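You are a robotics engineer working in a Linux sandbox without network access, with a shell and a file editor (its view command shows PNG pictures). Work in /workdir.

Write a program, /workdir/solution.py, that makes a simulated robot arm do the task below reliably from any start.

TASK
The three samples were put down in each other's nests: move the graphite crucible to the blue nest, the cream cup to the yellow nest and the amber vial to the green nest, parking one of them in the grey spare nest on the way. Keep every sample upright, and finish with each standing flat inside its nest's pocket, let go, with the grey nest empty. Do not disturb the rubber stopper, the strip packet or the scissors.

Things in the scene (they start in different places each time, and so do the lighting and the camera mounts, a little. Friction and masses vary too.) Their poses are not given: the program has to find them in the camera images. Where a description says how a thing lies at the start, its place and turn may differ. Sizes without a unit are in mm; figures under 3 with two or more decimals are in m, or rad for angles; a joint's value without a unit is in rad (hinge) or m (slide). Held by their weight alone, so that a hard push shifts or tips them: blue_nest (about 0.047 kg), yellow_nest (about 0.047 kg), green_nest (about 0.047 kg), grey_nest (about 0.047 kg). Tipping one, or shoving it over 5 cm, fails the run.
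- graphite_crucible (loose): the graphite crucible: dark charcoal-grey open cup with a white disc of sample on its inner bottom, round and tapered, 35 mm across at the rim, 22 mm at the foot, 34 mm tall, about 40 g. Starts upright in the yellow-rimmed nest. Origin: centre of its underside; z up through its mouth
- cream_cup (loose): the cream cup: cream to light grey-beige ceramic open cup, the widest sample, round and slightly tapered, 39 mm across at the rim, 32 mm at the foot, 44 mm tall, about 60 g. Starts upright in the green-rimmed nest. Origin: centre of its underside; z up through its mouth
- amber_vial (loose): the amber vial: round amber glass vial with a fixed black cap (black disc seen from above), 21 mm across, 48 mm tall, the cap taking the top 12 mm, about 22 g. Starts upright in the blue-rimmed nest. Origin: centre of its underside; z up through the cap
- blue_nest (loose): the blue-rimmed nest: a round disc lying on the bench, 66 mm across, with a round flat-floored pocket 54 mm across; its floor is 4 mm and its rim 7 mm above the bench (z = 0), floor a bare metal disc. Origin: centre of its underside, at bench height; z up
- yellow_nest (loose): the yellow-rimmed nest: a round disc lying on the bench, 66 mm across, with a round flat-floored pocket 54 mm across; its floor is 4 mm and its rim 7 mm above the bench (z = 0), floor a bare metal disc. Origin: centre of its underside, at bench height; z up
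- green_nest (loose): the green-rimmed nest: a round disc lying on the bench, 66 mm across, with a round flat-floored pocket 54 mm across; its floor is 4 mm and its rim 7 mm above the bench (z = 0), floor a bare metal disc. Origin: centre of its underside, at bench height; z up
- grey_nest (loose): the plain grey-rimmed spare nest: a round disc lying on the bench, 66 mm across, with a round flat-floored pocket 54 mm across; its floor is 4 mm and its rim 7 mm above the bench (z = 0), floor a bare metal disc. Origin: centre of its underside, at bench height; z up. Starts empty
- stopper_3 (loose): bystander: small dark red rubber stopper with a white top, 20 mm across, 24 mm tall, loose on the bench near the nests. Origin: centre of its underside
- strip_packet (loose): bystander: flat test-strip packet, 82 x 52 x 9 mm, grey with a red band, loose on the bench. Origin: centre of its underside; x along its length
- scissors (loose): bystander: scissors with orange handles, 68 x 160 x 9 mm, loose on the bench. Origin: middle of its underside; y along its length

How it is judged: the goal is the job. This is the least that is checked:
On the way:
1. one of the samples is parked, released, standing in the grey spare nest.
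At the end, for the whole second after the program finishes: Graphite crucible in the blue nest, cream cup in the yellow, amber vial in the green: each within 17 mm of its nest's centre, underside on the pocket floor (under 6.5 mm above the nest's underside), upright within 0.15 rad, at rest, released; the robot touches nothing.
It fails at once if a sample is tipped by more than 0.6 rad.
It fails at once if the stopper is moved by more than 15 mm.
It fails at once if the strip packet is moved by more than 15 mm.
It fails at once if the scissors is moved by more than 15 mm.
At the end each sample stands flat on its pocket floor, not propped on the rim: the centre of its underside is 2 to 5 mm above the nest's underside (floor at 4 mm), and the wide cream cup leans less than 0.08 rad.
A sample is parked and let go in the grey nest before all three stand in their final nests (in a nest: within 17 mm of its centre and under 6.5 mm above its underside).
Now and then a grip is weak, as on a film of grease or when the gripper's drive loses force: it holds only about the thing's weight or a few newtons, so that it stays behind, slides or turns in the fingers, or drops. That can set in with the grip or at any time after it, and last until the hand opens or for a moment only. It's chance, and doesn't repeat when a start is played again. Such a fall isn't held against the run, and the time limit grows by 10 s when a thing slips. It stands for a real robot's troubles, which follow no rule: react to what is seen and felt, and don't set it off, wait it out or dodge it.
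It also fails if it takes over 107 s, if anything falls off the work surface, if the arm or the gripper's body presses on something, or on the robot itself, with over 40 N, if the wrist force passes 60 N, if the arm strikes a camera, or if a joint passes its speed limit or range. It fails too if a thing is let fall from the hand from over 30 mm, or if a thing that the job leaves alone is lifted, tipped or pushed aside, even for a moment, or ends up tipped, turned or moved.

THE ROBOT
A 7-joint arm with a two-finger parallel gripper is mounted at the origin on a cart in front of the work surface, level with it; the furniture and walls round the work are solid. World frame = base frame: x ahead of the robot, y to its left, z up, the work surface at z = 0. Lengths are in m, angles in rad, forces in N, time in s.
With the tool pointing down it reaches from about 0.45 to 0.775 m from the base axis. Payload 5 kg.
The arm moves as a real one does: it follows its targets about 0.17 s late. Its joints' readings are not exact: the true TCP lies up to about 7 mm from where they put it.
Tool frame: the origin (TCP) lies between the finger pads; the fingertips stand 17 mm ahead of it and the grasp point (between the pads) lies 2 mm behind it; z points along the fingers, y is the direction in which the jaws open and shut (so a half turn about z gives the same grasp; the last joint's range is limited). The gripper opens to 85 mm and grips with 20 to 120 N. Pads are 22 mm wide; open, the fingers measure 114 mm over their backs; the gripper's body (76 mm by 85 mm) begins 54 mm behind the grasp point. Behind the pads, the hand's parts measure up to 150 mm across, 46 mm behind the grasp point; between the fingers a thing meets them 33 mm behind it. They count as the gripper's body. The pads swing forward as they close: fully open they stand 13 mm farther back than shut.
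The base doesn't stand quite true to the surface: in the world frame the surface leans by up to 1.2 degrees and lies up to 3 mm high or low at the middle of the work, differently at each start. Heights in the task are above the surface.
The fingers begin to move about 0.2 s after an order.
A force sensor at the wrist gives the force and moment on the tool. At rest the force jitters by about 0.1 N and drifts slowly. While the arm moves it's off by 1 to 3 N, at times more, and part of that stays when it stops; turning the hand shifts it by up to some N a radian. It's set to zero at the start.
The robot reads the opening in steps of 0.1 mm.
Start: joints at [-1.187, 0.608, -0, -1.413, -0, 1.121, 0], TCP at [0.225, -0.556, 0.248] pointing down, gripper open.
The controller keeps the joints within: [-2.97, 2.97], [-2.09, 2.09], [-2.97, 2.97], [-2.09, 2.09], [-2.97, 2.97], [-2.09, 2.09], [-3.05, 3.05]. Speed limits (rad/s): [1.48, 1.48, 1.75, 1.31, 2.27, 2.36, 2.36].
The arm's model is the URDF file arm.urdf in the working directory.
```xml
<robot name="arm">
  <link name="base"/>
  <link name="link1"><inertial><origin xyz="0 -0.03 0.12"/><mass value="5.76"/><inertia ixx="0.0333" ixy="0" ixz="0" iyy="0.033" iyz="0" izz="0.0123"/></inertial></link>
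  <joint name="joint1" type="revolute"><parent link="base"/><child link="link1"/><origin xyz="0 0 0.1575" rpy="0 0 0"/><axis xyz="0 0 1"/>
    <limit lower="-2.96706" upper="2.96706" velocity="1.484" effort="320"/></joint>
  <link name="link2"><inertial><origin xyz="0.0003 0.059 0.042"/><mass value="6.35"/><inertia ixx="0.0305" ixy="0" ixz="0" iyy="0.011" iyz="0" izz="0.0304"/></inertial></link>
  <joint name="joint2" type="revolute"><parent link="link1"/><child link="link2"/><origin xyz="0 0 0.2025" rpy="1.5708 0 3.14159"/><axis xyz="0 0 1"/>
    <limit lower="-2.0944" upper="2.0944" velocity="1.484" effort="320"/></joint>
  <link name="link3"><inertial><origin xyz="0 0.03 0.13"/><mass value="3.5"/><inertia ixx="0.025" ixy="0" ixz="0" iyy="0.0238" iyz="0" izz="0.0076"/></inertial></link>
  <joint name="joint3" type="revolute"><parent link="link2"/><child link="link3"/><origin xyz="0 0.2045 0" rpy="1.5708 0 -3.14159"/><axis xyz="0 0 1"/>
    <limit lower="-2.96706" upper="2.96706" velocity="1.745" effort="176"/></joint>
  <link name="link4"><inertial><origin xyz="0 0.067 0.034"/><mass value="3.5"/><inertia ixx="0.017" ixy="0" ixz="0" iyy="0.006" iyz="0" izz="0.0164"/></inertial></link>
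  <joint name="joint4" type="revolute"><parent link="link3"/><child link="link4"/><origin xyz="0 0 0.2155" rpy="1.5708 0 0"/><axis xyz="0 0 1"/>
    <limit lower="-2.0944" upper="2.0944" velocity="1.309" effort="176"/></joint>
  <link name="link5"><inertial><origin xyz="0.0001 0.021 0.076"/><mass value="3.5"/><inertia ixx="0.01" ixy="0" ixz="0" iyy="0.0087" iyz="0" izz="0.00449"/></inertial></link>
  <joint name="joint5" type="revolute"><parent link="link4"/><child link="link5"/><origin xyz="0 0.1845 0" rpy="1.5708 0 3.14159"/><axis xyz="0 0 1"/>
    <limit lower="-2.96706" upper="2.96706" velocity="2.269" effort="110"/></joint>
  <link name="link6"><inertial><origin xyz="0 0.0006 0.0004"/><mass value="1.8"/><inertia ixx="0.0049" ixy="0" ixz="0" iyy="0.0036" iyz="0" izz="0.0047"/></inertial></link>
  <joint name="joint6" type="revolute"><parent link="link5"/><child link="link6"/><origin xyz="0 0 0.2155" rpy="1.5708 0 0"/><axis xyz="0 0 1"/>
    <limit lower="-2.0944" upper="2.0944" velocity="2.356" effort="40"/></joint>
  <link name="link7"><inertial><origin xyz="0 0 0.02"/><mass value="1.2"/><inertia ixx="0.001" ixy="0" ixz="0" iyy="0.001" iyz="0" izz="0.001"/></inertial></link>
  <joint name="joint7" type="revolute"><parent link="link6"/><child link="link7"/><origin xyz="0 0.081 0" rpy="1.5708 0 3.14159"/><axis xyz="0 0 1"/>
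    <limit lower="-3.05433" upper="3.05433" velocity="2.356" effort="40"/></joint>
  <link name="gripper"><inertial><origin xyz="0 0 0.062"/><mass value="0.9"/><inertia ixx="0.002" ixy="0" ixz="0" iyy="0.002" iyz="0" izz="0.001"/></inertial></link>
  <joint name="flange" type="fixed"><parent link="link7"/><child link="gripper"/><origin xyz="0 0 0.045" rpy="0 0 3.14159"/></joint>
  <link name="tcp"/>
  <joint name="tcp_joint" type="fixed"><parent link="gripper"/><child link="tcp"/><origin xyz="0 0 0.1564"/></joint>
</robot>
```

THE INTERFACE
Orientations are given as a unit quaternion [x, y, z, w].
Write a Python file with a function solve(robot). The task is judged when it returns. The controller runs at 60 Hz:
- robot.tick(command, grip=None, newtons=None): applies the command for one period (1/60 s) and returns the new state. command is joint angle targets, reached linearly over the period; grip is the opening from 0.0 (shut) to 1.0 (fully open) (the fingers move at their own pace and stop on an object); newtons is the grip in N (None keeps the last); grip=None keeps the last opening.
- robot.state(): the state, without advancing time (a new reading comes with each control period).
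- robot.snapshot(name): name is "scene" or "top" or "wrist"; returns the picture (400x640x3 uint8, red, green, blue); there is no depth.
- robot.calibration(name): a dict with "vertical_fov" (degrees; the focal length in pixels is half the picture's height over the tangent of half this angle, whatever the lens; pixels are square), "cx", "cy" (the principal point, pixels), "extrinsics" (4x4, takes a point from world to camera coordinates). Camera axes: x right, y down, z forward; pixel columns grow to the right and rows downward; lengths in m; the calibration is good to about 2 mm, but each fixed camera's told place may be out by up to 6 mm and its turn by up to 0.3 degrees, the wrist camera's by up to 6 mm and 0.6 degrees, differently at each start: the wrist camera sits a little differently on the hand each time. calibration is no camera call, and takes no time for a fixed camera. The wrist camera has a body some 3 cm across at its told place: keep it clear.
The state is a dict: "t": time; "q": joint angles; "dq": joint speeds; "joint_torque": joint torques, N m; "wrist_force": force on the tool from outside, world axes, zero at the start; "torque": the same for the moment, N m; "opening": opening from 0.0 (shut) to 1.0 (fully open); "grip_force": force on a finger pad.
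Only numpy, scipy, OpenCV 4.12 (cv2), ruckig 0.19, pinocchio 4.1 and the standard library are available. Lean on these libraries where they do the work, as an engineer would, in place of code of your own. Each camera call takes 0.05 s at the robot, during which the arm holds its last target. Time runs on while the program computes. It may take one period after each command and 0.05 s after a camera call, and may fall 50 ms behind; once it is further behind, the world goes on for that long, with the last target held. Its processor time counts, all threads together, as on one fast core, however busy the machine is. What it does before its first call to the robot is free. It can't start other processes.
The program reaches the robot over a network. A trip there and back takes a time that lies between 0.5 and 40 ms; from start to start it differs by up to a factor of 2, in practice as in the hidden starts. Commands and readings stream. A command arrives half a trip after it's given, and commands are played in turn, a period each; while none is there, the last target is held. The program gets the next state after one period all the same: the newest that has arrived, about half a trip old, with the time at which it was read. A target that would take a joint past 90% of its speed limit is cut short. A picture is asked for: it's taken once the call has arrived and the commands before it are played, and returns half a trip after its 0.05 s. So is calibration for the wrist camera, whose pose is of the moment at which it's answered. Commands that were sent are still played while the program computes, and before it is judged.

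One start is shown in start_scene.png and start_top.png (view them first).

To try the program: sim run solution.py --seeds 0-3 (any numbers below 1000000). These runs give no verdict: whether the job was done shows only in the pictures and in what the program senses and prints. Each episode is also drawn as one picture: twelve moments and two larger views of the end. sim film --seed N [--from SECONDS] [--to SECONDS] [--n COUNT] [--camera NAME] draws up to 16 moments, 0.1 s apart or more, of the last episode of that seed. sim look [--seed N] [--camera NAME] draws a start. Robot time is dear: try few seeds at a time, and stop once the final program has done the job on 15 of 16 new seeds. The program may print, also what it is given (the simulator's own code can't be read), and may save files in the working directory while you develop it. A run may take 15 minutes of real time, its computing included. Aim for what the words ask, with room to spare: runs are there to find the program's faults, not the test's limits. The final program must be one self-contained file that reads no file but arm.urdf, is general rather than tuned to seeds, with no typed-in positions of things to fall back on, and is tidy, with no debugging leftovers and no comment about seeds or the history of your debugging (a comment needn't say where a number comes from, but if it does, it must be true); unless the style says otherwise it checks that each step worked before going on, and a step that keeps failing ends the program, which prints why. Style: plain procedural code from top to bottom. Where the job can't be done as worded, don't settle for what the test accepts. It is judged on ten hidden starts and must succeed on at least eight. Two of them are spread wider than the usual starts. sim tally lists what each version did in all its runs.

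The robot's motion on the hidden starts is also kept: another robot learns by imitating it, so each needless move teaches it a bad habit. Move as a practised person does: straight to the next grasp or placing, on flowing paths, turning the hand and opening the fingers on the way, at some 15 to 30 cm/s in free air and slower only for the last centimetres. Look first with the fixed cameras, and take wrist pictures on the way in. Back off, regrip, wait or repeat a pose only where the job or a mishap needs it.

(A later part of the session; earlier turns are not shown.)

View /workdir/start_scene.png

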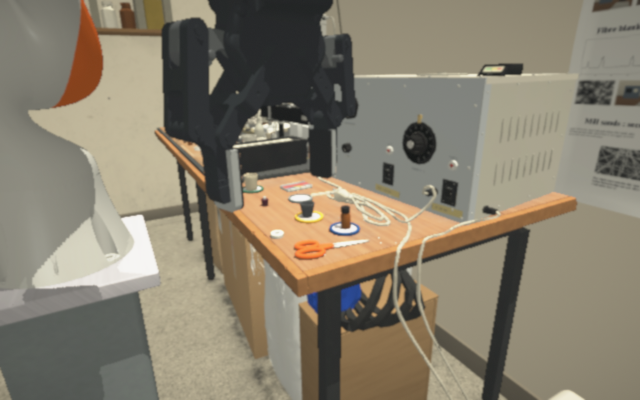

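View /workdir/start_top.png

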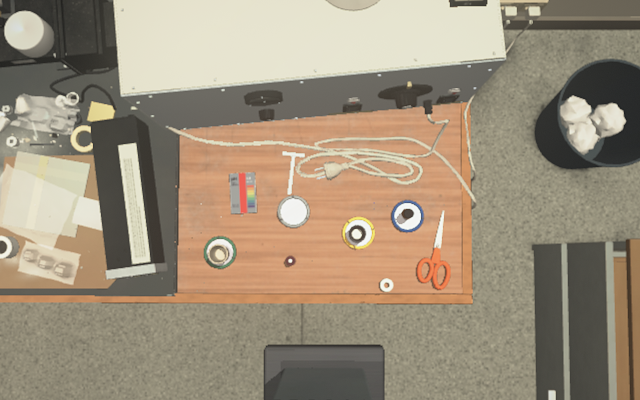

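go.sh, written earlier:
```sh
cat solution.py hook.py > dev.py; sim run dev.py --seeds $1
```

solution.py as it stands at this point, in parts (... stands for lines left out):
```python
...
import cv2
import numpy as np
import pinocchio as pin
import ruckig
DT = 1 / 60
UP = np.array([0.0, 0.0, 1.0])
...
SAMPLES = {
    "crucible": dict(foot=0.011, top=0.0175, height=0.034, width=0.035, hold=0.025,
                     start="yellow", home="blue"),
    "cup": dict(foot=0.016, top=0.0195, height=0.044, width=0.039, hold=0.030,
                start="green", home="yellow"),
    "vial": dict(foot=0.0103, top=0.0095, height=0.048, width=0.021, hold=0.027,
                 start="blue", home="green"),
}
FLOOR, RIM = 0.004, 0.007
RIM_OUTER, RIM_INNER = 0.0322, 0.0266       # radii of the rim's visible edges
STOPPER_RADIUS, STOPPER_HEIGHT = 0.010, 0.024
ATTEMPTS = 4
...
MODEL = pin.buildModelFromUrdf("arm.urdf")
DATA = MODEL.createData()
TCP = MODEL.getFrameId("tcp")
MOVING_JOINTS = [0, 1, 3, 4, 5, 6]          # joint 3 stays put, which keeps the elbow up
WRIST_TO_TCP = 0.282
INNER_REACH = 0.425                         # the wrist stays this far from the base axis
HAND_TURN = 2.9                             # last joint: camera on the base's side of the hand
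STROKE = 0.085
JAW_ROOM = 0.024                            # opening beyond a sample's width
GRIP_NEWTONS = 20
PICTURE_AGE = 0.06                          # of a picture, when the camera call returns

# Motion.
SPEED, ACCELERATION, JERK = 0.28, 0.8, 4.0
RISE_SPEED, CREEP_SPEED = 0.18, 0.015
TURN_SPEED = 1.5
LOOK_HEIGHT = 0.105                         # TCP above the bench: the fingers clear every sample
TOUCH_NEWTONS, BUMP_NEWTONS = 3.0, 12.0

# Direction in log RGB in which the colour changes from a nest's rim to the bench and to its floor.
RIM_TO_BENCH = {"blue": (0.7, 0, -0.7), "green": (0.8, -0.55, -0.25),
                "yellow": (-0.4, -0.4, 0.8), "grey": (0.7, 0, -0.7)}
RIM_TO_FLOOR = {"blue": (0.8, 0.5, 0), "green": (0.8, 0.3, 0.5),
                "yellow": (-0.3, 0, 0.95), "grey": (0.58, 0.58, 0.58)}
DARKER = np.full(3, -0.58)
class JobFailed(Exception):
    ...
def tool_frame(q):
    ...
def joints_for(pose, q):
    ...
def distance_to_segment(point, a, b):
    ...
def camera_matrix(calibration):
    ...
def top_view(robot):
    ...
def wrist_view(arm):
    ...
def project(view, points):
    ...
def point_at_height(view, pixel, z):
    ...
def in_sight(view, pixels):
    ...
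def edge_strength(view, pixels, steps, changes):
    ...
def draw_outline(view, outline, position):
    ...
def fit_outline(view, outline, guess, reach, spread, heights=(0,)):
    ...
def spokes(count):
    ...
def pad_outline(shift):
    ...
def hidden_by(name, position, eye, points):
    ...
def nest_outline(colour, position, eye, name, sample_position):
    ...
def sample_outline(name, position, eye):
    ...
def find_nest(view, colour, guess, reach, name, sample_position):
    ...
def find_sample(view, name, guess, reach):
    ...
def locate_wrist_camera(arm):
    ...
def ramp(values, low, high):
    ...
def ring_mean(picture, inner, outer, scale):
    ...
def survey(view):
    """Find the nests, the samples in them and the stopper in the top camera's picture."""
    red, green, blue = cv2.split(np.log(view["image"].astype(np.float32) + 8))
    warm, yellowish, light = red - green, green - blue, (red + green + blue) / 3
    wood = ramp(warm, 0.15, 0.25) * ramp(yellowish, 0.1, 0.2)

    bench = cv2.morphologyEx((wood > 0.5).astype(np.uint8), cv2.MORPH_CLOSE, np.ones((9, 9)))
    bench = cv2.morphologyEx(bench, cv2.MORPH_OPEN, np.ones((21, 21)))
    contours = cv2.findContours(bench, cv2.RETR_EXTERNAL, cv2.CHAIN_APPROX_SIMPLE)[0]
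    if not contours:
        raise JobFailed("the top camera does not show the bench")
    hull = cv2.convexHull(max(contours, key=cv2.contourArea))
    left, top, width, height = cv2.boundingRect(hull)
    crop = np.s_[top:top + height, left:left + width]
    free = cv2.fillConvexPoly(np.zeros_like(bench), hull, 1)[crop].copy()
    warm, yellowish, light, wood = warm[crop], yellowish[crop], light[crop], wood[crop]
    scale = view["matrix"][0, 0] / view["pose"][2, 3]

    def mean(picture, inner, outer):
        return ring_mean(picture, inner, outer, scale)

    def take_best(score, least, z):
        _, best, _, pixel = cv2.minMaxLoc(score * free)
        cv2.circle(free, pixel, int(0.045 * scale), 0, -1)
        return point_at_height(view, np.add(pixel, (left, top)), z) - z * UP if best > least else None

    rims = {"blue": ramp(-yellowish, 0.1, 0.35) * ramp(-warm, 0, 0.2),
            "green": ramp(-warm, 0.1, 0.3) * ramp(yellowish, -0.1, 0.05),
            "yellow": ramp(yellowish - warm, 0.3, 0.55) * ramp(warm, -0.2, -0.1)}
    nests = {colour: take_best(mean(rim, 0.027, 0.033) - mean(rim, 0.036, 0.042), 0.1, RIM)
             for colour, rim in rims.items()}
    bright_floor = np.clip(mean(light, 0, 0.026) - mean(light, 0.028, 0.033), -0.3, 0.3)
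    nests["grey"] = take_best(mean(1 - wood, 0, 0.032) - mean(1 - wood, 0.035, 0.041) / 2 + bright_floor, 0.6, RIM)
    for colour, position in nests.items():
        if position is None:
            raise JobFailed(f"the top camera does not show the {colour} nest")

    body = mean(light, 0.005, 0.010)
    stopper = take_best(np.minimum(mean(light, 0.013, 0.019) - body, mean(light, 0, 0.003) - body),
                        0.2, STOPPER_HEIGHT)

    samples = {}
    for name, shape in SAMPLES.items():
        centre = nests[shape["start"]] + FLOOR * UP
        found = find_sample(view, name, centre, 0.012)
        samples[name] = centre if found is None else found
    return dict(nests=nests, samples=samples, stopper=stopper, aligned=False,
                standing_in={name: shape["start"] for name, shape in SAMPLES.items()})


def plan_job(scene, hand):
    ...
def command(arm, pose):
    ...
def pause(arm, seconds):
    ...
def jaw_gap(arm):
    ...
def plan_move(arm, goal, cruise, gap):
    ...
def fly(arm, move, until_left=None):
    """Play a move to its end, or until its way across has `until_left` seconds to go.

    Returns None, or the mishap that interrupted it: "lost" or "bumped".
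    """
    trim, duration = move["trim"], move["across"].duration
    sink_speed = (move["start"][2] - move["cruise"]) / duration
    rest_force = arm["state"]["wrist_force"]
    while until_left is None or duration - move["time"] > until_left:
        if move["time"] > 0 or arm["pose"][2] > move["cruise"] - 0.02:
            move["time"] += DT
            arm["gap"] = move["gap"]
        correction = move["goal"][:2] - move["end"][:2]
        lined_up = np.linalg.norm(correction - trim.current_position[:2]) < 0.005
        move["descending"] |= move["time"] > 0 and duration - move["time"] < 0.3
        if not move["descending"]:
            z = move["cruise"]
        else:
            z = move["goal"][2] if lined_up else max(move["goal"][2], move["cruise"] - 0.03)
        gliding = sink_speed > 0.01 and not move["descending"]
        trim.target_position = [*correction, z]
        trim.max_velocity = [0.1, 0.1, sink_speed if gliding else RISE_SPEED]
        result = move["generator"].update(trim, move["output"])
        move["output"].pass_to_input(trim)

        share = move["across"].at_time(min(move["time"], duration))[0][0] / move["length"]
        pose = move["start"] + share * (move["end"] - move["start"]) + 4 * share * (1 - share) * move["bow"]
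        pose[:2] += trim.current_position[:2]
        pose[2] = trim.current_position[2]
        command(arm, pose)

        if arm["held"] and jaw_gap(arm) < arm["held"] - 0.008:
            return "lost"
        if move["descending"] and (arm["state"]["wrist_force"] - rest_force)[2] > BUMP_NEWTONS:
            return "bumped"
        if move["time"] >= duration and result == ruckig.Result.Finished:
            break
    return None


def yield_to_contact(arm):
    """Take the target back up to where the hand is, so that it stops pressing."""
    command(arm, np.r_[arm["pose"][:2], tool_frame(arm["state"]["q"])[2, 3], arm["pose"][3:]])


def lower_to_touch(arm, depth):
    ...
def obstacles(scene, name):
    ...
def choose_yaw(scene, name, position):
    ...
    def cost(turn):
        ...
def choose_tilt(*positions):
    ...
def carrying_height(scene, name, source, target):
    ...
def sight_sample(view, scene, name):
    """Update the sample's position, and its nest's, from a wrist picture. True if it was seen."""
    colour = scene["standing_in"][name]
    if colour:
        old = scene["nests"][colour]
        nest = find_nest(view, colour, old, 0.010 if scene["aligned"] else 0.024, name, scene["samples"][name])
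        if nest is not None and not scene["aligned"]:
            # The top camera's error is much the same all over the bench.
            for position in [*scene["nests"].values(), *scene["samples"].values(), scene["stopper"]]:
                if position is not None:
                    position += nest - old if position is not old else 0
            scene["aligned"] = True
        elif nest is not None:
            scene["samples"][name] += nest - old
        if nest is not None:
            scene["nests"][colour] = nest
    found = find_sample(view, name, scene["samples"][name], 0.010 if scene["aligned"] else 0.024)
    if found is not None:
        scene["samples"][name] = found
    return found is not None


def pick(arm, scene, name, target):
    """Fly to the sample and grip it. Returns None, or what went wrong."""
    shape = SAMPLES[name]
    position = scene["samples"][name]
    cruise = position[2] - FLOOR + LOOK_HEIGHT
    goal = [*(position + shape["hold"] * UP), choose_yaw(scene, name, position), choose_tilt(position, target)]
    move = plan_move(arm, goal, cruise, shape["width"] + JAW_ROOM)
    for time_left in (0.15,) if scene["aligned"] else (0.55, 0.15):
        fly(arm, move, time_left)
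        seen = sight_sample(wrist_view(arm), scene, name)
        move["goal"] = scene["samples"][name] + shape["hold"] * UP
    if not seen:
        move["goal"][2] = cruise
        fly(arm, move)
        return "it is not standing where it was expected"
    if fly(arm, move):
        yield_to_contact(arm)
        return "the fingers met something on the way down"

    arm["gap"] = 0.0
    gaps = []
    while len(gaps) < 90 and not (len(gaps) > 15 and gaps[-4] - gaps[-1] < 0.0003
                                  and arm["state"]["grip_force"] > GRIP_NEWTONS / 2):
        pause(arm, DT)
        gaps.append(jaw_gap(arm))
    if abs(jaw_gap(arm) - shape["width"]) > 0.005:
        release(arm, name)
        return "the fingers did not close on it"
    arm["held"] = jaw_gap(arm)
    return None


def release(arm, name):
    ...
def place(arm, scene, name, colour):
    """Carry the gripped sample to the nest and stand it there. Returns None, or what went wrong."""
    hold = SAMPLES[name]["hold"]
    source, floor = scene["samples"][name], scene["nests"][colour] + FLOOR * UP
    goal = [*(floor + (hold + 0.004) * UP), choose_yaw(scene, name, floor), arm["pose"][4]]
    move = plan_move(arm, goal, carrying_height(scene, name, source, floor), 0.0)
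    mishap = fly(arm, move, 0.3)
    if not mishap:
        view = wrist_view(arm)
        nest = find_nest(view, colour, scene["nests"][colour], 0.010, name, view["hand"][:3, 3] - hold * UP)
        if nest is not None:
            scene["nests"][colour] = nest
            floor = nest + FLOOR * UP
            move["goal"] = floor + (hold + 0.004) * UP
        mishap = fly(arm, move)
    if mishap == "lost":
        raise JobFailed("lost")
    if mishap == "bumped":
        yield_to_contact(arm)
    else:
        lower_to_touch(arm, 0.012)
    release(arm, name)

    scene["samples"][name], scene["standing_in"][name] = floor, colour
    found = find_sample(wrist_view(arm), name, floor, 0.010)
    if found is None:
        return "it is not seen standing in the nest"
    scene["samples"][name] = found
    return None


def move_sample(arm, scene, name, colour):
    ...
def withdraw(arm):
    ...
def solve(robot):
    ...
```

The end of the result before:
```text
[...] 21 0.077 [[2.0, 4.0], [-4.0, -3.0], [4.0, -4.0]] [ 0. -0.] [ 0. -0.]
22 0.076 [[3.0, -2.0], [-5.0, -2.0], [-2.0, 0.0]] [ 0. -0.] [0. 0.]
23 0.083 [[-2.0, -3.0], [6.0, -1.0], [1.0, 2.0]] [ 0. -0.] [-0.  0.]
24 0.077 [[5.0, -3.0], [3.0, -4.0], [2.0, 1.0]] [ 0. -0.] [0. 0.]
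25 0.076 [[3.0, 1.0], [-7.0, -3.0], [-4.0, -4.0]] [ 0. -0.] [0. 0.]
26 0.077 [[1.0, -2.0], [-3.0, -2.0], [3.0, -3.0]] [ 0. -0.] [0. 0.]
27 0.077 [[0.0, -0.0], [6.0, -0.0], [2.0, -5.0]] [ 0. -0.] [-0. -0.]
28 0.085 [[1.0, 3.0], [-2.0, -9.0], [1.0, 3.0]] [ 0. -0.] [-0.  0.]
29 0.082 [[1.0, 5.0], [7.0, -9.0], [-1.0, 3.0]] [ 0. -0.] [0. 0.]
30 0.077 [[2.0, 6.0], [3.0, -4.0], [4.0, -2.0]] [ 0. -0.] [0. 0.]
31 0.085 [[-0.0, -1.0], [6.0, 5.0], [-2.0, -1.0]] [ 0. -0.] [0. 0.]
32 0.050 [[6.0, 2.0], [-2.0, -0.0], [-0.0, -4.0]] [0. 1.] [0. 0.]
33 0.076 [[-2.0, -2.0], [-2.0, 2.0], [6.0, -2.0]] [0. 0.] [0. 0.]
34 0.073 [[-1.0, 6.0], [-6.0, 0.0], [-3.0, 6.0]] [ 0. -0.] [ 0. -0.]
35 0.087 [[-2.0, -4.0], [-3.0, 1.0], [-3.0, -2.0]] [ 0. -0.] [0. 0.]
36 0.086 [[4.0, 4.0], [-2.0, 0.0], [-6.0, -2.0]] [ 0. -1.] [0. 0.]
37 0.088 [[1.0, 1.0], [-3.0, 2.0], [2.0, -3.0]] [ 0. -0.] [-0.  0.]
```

```bash
cd /workdir; python - <<'E'
s=open('solution.py').read()
a=s.index("    samples = {}\n");b=s.index("    return dict(nests=nests")
s=s[:a]+'    samples = {name: nests[shape["start"]] + FLOOR * UP for name, shape in SAMPLES.items()}\n'+s[b:]
s=s.replace('scene["samples"][name], 0.010 if scene','scene["samples"][name], 0.012 if scene')
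open('solution.py','w').write(s)
E
sh go.sh 1; python rep.py -1
```

View /workdir/m.png

View /workdir/p.png

```text
seed 1: ran (25.28 s, 0.07 s of it while the program computed)
  peaks (forces smoothed over 0.04 s; joint_speed as a share of its limit): {'wrist_N': 38.93, 'joint_speed': 0.59}
  printed:
    crucible stands in the grey nest
    cup stands in the yellow nest
    vial stands in the green nest
    crucible stands in the blue nest
    done
    d/run_1799218624616.pkl
seed 1 drawn, picture: /workdir/pics/film_6_1.png
1 run
d/run_1799218624616.pkl
0.20 pad_outline [] [-2.3 -4.2 -1.3] [-2.3 -4.2 -1.3] 0.94
2.50 find_nest ['yellow', 'crucible'] [520.1  -9.6  -1.7] [ 1.5 -1.2 -1.7] 0.70
2.50 find_sample ['crucible'] [517.4  -8.1   2.2] [-2.7  1.5 -0. ] 0.62
2.97 find_nest ['yellow', 'crucible'] [519.  -10.3  -0.4] [-1.1 -0.6  1.4] 0.89
2.97 find_sample ['crucible'] [516.4 -10.4   3.6] [ 0.1 -1.7  0. ] 0.64
5.02 find_nest ['grey', 'crucible'] [428.1 -54.1   0.5] [-1.1 -2.1  2.2] 0.95
6.62 find_sample ['crucible'] [428.8 -53.7   4. ] [ 0.7  0.4 -0.5] 0.76
8.14 find_nest ['green', 'cup'] [408.1  86.2  -0. ] [-1.9 -4.3  1.7] 0.97
8.14 find_sample ['cup'] [408.   91.    3.9] [-0.2  4.8 -0.1] 0.76
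10.45 find_nest ['yellow', 'cup'] [517.4  -8.5  -0.4] [-1.6  1.8 -0.1] 0.85
12.03 find_sample ['cup'] [517.5  -8.4   3.1] [ 0.   0.1 -0.4] 0.63
13.61 find_nest ['blue', 'vial'] [530.4 156.3  -0.5] [-3.  -1.9  1.2] 0.99
13.61 find_sample ['vial'] [531.8 160.7   3.7] [1.4 4.4 0.2] 0.90
15.78 find_nest ['green', 'vial'] [408.5  87.3   1.1] [0.3 1.1 1.2] 0.99
17.11 find_sample ['vial'] [409.5  87.9   5.3] [1.  0.6 0.2] 0.68
18.62 find_nest ['grey', 'crucible'] [427.5 -53.6   0.8] [-0.7  0.5  0.3] 1.00
18.62 find_sample ['crucible'] [428.2 -53.4   4.1] [ 0.  -0.2 -0.2] 0.85
21.38 find_nest ['blue', 'crucible'] [529.3 154.7  -0.6] [-1.  -1.7 -0. ] 1.00
23.09 find_sample ['crucible'] [529.4 154.3   2.7] [ 0.1 -0.4 -0.7] 0.61
[(6.2, 'touch', True, np.float64(7.2)), (11.6167, 'touch', True, np.float64(5.2)), (16.6917, 'touch', True, np.float64(3.2)), (22.6833, 'touch', True, np.float64(5.2))]
```

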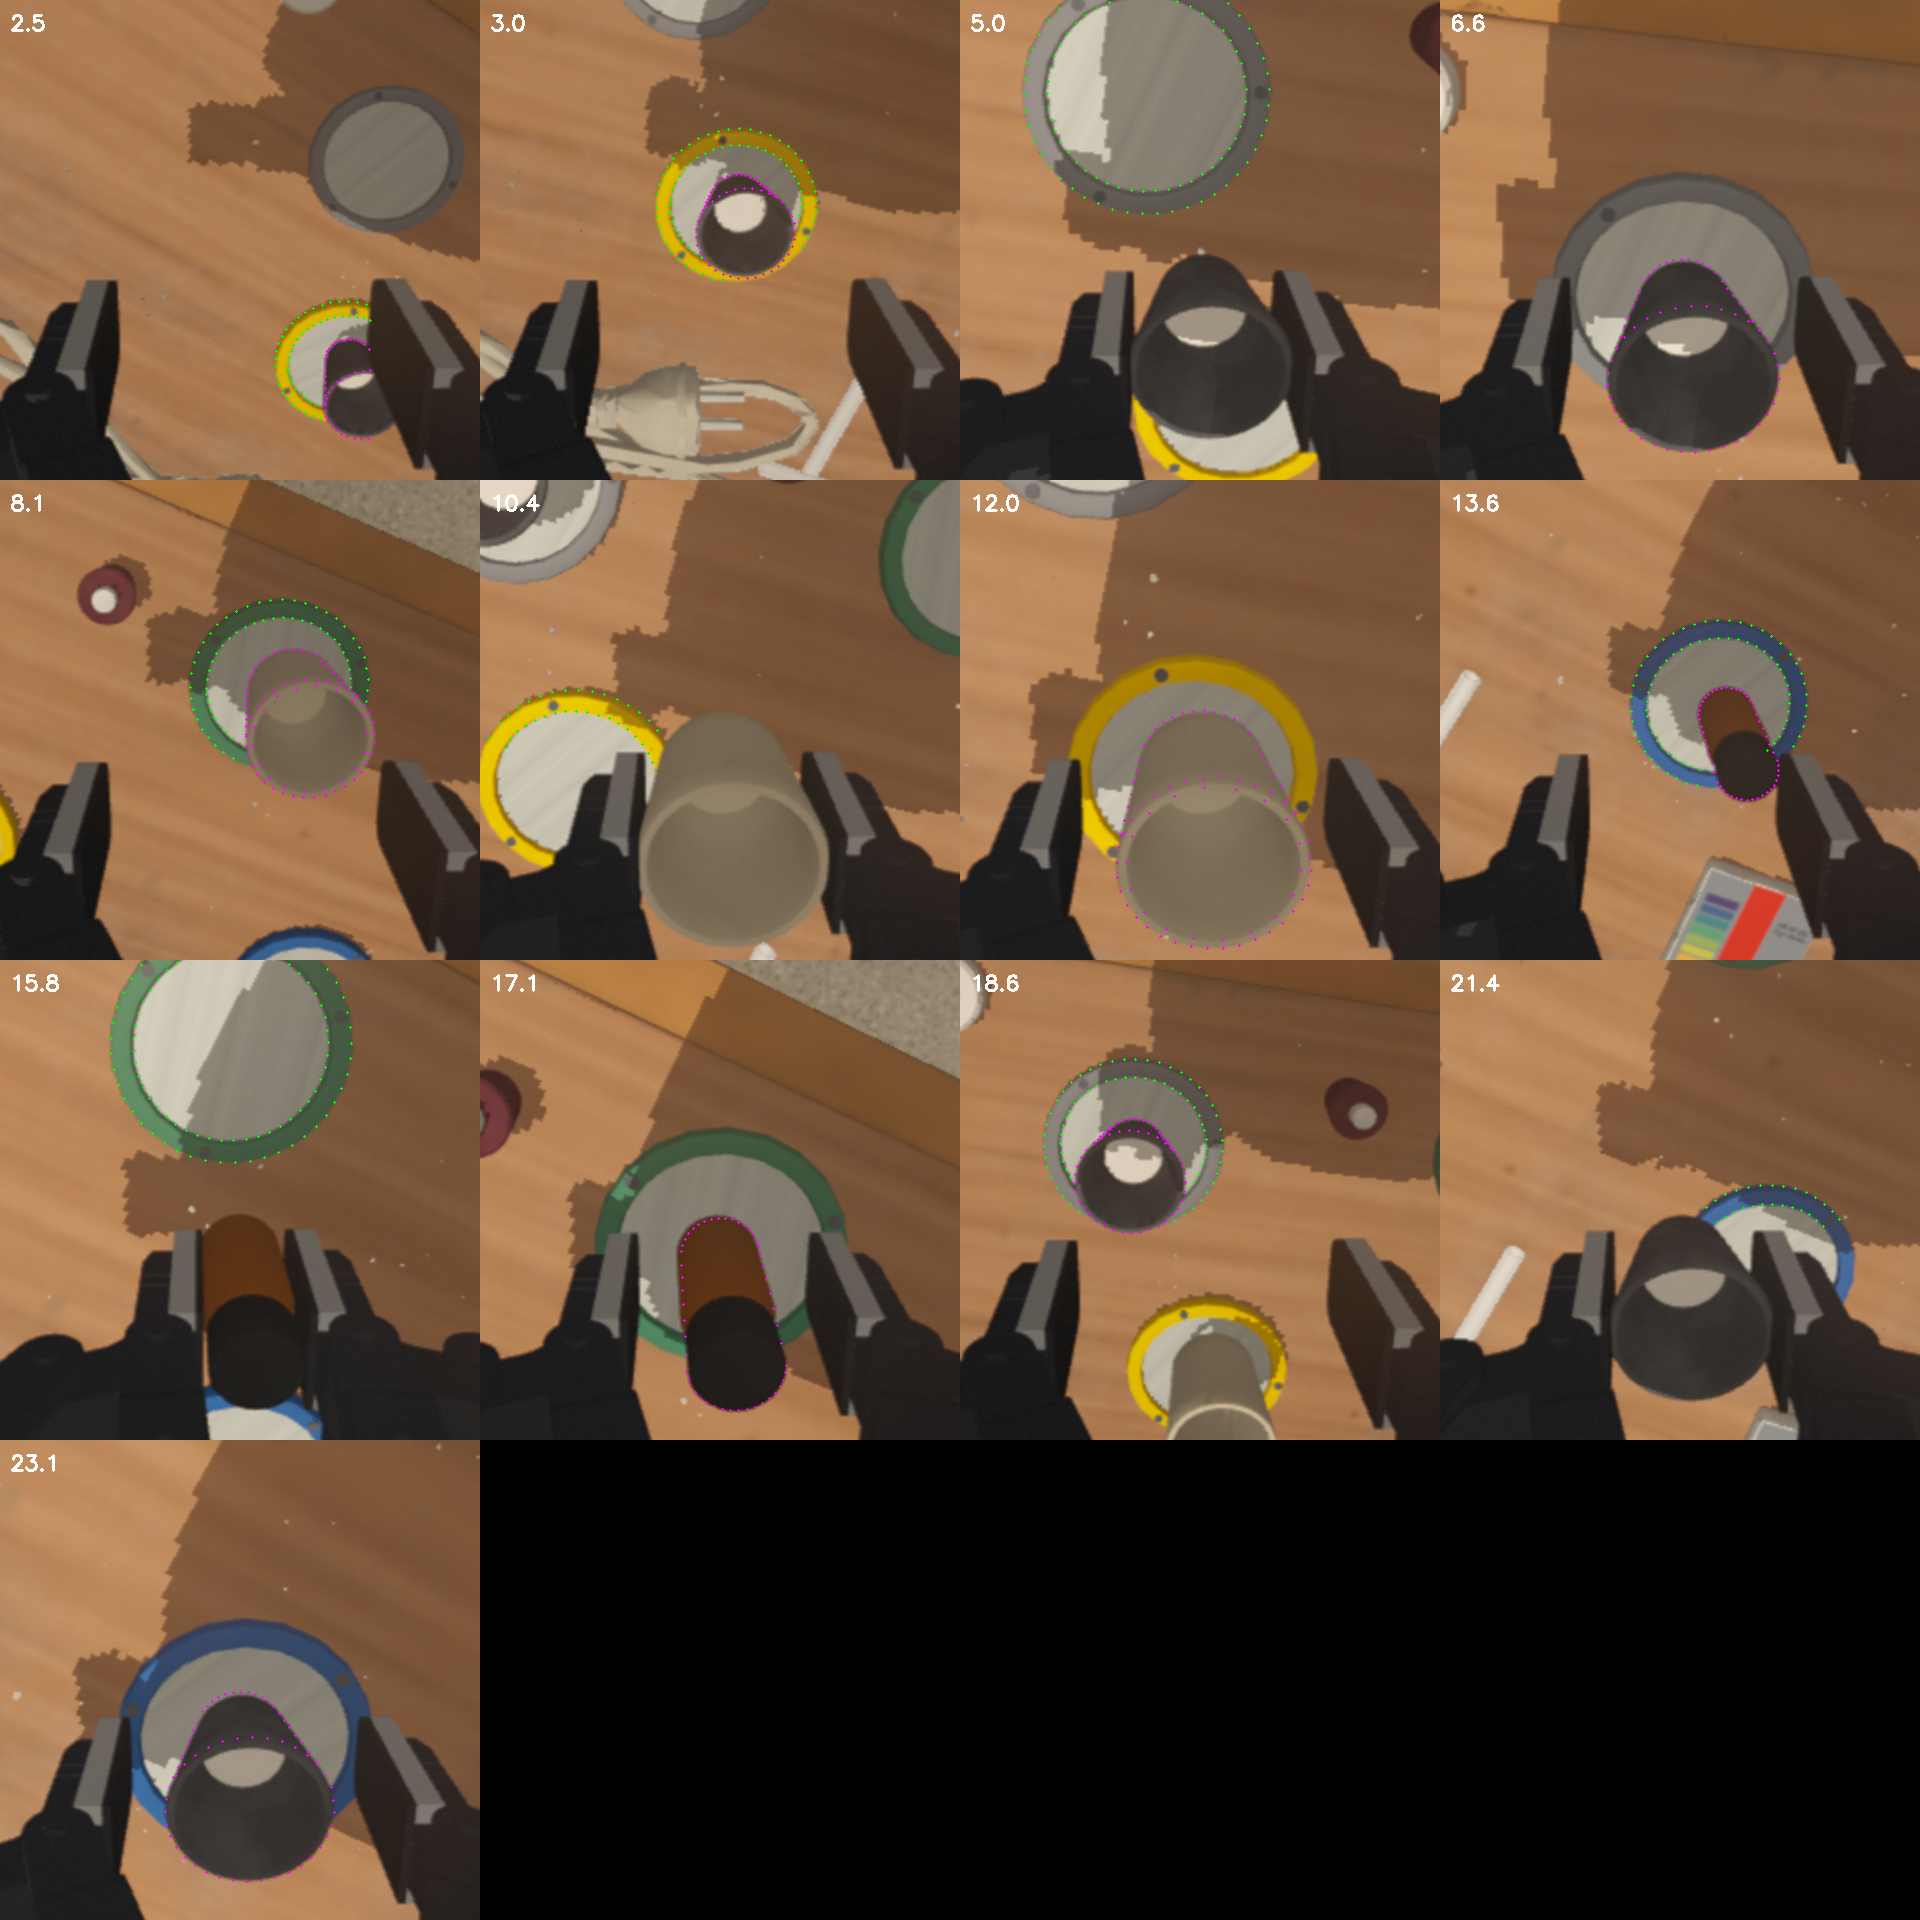

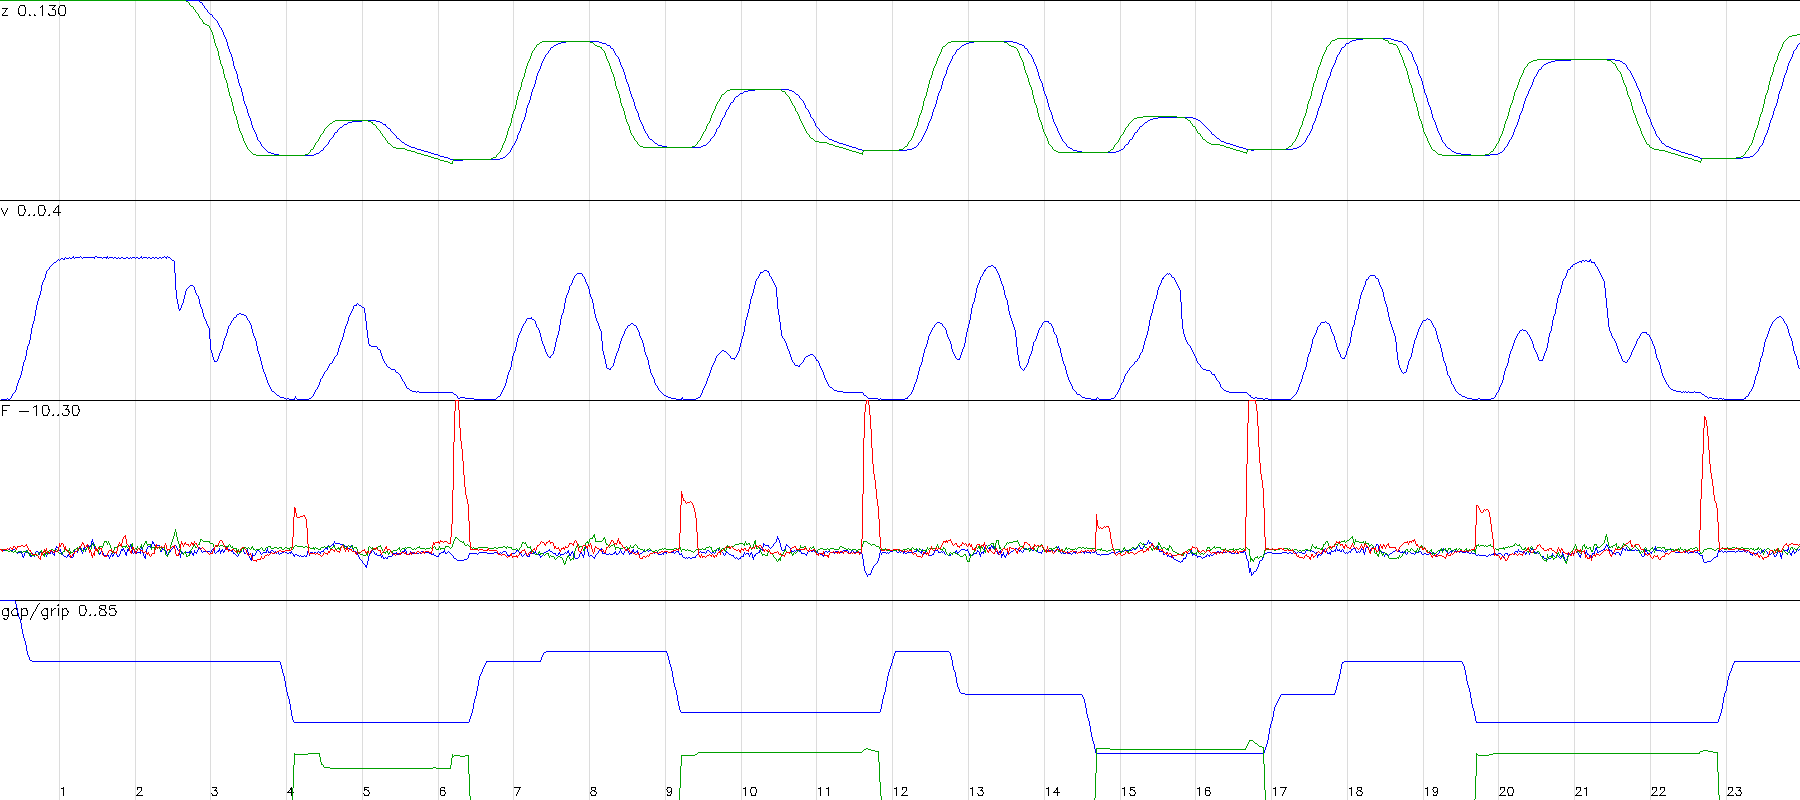

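```bash
cd /workdir; python - <<'E'
s=open('solution.py').read()
s=s.replace("RISE_SPEED, CREEP_SPEED = 0.18, 0.015","RISE_SPEED, CREEP_SPEED = 0.18, 0.008")
s=s.replace("TOUCH_NEWTONS, BUMP_NEWTONS = 3.0","TOUCH_NEWTONS, BUMP_NEWTONS = 2.5")
s=s.replace('''        if move["time"] > 0 or arm["pose"][2] > move["cruise"] - 0.02:
            move["time"] += DT
''','''        if move["time"] > 0 or arm["pose"][2] > min(max(move["start"][2] + 0.003, move["cruise"] - 0.04), move["cruise"] - 0.005):
            move["time"] += DT
        if arm["pose"][2] > move["cruise"] - 0.01:
''')
s=s.replace('duration - move["time"] < 0.3\n','duration - move["time"] < 0.37\n').replace("(0.15,) if scene[\"aligned\"] else (0.55, 0.15)","(0.2,) if scene[\"aligned\"] else (0.55, 0.2)")
s=s.replace("(hold + 0.004)","(hold + 0.002)").replace('["q"])[2, 3], arm','["q"])[2, 3] + 0.0005, arm').replace("lower_to_touch(arm, 0.012)","lower_to_touch(arm, 0.009)")
open('solution.py','w').write(s)
E
cat > summ.py <<'E'
import pickle,sys,glob,numpy as np
for f in sorted(glob.glob('d/run*'))[-int(sys.argv[1]):]:
    L=pickle.load(open(f,'rb'));F=[x for x in L['fits'] if x['view']['hand'] is not None]
    print(f,'touch',[(e[2],float(e[3])) for e in L['ev']])
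    for w in('find_nest','find_sample'):print('   ',w,' '.join('%.2f/%.0f'%(x['q'],np.linalg.norm(x['p']-x['guess'])*1e3) for x in F if x['who']==w))
    g=np.array([(x[1],x[2]['t'],x[2]['opening']*85,x[2]['grip_force']) for x in L['ticks']]);k=np.flatnonzero(np.diff(np.r_[0,g[:,0]==0,0]))
    print('    grips',' | '.join('t%.1f gap %.1f-%.1f F %.0f-%.0f'%(g[a,1],g[a+32:b,2].min(),g[a+32:b,2].max(),g[a+32:b,3].min(),g[a+32:b,3].max()) for a,b in zip(k[::2],k[1::2]) if b>a+33))
E
sh go.sh 2-7; python summ.py 6
```

```text
seed 2: ran (24.86 s, 0.05 s of it while the program computed)
  peaks (forces smoothed over 0.04 s; joint_speed as a share of its limit): {'wrist_N': 24.37, 'joint_speed': 0.72}
  printed:
    vial stands in the grey nest
    crucible stands in the blue nest
    cup stands in the yellow nest
    vial stands in the green nest
    done
    d/run_1799218747313.pkl
seed 3: ran (28.55 s, 0.07 s of it while the program computed)
  peaks (forces smoothed over 0.04 s; joint_speed as a share of its limit): {'wrist_N': 20.12, 'joint_speed': 0.64}
  printed:
    cup stands in the grey nest
    vial stands in the green nest
    crucible stands in the blue nest
    cup: it is not seen standing in the nest
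    cup stands in the yellow nest
    done
    d/run_1799218740288.pkl
seed 4: ran (25.42 s)
  peaks (forces smoothed over 0.04 s; joint_speed as a share of its limit): {'wrist_N': 18.05, 'joint_speed': 0.66}
  printed:
    cup stands in the grey nest
    vial stands in the green nest
    crucible stands in the blue nest
    cup stands in the yellow nest
    done
    d/run_1799218735057.pkl
seed 5: ran (24.95 s, 0.07 s of it while the program computed)
  peaks (forces smoothed over 0.04 s; joint_speed as a share of its limit): {'wrist_N': 21.62, 'joint_speed': 0.76}
  printed:
    vial stands in the grey nest
    crucible stands in the blue nest
    cup stands in the yellow nest
    vial stands in the green nest
    done
    d/run_1799218736369.pkl
seed 6: ran (25.59 s)
  peaks (forces smoothed over 0.04 s; joint_speed as a share of its limit): {'wrist_N': 16.13, 'joint_speed': 0.69}
  printed:
    cup stands in the grey nest
    vial stands in the green nest
    crucible stands in the blue nest
    cup stands in the yellow nest
    done
    d/run_1799218791328.pkl
seed 7: ran (28.02 s)
  peaks (forces smoothed over 0.04 s; joint_speed as a share of its limit): {'wrist_N': 19.22, 'joint_speed': 0.73}
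  printed:
    vial stands in the grey nest
    crucible stands in the blue nest
    cup: it is not seen standing in the nest
    cup stands in the yellow nest
    vial stands in the green nest
    done
    d/run_1799218802718.pkl
seed 2 drawn, picture: /workdir/pics/film_12_2.png
seed 3 drawn, picture: /workdir/pics/film_12_3.png
seed 4 drawn, picture: /workdir/pics/film_12_4.png
seed 5 drawn, picture: /workdir/pics/film_12_5.png
seed 6 drawn, picture: /workdir/pics/film_12_6.png
seed 7 drawn, picture: /workdir/pics/film_12_7.png
6 run
d/run_1799218735057.pkl touch [(True, 2.9), (True, 1.1), (True, 2.6), (True, 1.2)]
    find_nest 0.85/7 0.87/2 0.99/8 1.00/7 0.80/4 0.82/5 0.99/2 1.00/6 0.75/5
    find_sample 0.77/4 0.78/1 0.54/2 0.70/6 0.58/1 0.80/4 0.55/1 0.80/4 0.62/2
    grips t3.2 gap 37.2-37.2 F 20-21 | t9.0 gap 19.8-19.8 F 22-23 | t15.0 gap 32.8-32.8 F 19-20 | t20.6 gap 37.2-37.2 F 19-21
d/run_1799218736369.pkl touch [(True, 0.0), (True, 1.6), (True, 2.9), (True, -0.6)]
    find_nest 0.96/4 1.00/1 0.89/2 0.52/4 0.98/4 0.85/6 0.85/1 1.00/1 0.95/1
    find_sample 0.85/6 0.50/5 0.42/4 0.68/4 0.63/2 0.81/5 0.60/1 0.48/4 0.50/2
    grips t3.1 gap 19.8-19.8 F 20-22 | t8.0 gap 32.6-32.6 F 19-20 | t14.1 gap 37.2-37.2 F 19-21 | t19.8 gap 19.8-19.8 F 21-23
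d/run_1799218740288.pkl touch [(True, 2.1), (True, 0.3), (True, -1.2), (True, 0.9), (True, 0.9)]
    find_nest 0.84/10 0.88/2 1.00/1 1.00/1 0.91/2 0.88/3 0.00/0 0.97/1 0.80/2 0.83/2 0.93/1
    find_sample 0.59/3 0.49/0 0.46/1 0.70/2 0.64/1 0.78/3 0.44/4 0.52/1 0.34/1 0.48/2 0.48/1
    grips t3.4 gap 37.0-37.0 F 19-21 | t9.3 gap 19.8-19.8 F 22-22 | t14.4 gap 32.5-33.6 F 4-20 | t19.0 gap 37.0-37.0 F 19-21 | t24.1 gap 37.0-37.0 F 19-21
d/run_1799218747313.pkl touch [(True, -0.5), (True, 1.5), (True, 4.5), (True, 4.9)]
    find_nest 1.00/9 0.96/1 0.88/3 0.75/2 0.89/1 0.99/4 0.52/2 1.00/2 0.00/0
    find_sample 0.00/0 0.44/4 0.46/2 0.60/5 0.51/0 0.74/6 0.43/1 0.51/0 0.54/3
    grips t3.2 gap 19.8-19.8 F 22-24 | t8.5 gap 32.5-32.6 F 19-20 | t13.8 gap 37.0-37.0 F 20-21 | t19.4 gap 19.8-20.4 F 5-25
d/run_1799218791328.pkl touch [(True, 0.3), (True, 1.3), (True, 2.3), (True, 3.9)]
    find_nest 0.88/10 1.00/1 0.95/7 0.93/2 1.00/2 0.79/2 0.94/2 0.99/2 0.94/2
    find_sample 0.73/4 0.80/1 0.76/2 0.74/8 0.76/2 0.64/4 0.65/0 0.73/2 0.60/1
    grips t3.3 gap 37.0-37.0 F 19-21 | t9.3 gap 19.6-19.6 F 22-23 | t14.5 gap 32.6-32.6 F 19-20 | t19.5 gap 37.0-37.0 F 19-21
d/run_1799218802718.pkl touch [(True, 0.1), (True, 0.9), (True, 4.0), (True, 1.0), (True, -0.6)]
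    find_nest 1.00/7 0.98/0 0.00/0 0.92/2 1.00/2 0.93/4 0.97/1 0.89/1 0.95/1 0.99/4 1.00/1
    find_sample 0.00/0 0.98/6 0.90/1 0.64/5 0.59/1 0.72/4 0.33/0 0.60/1 0.59/1 1.00/1 0.90/2
    grips t3.1 gap 19.6-19.6 F 22-23 | t7.8 gap 32.6-32.8 F 19-20 | t13.3 gap 37.0-37.1 F 19-21 | t18.2 gap 37.0-37.1 F 19-21 | t22.7 gap 19.6-19.6 F 22-24
```

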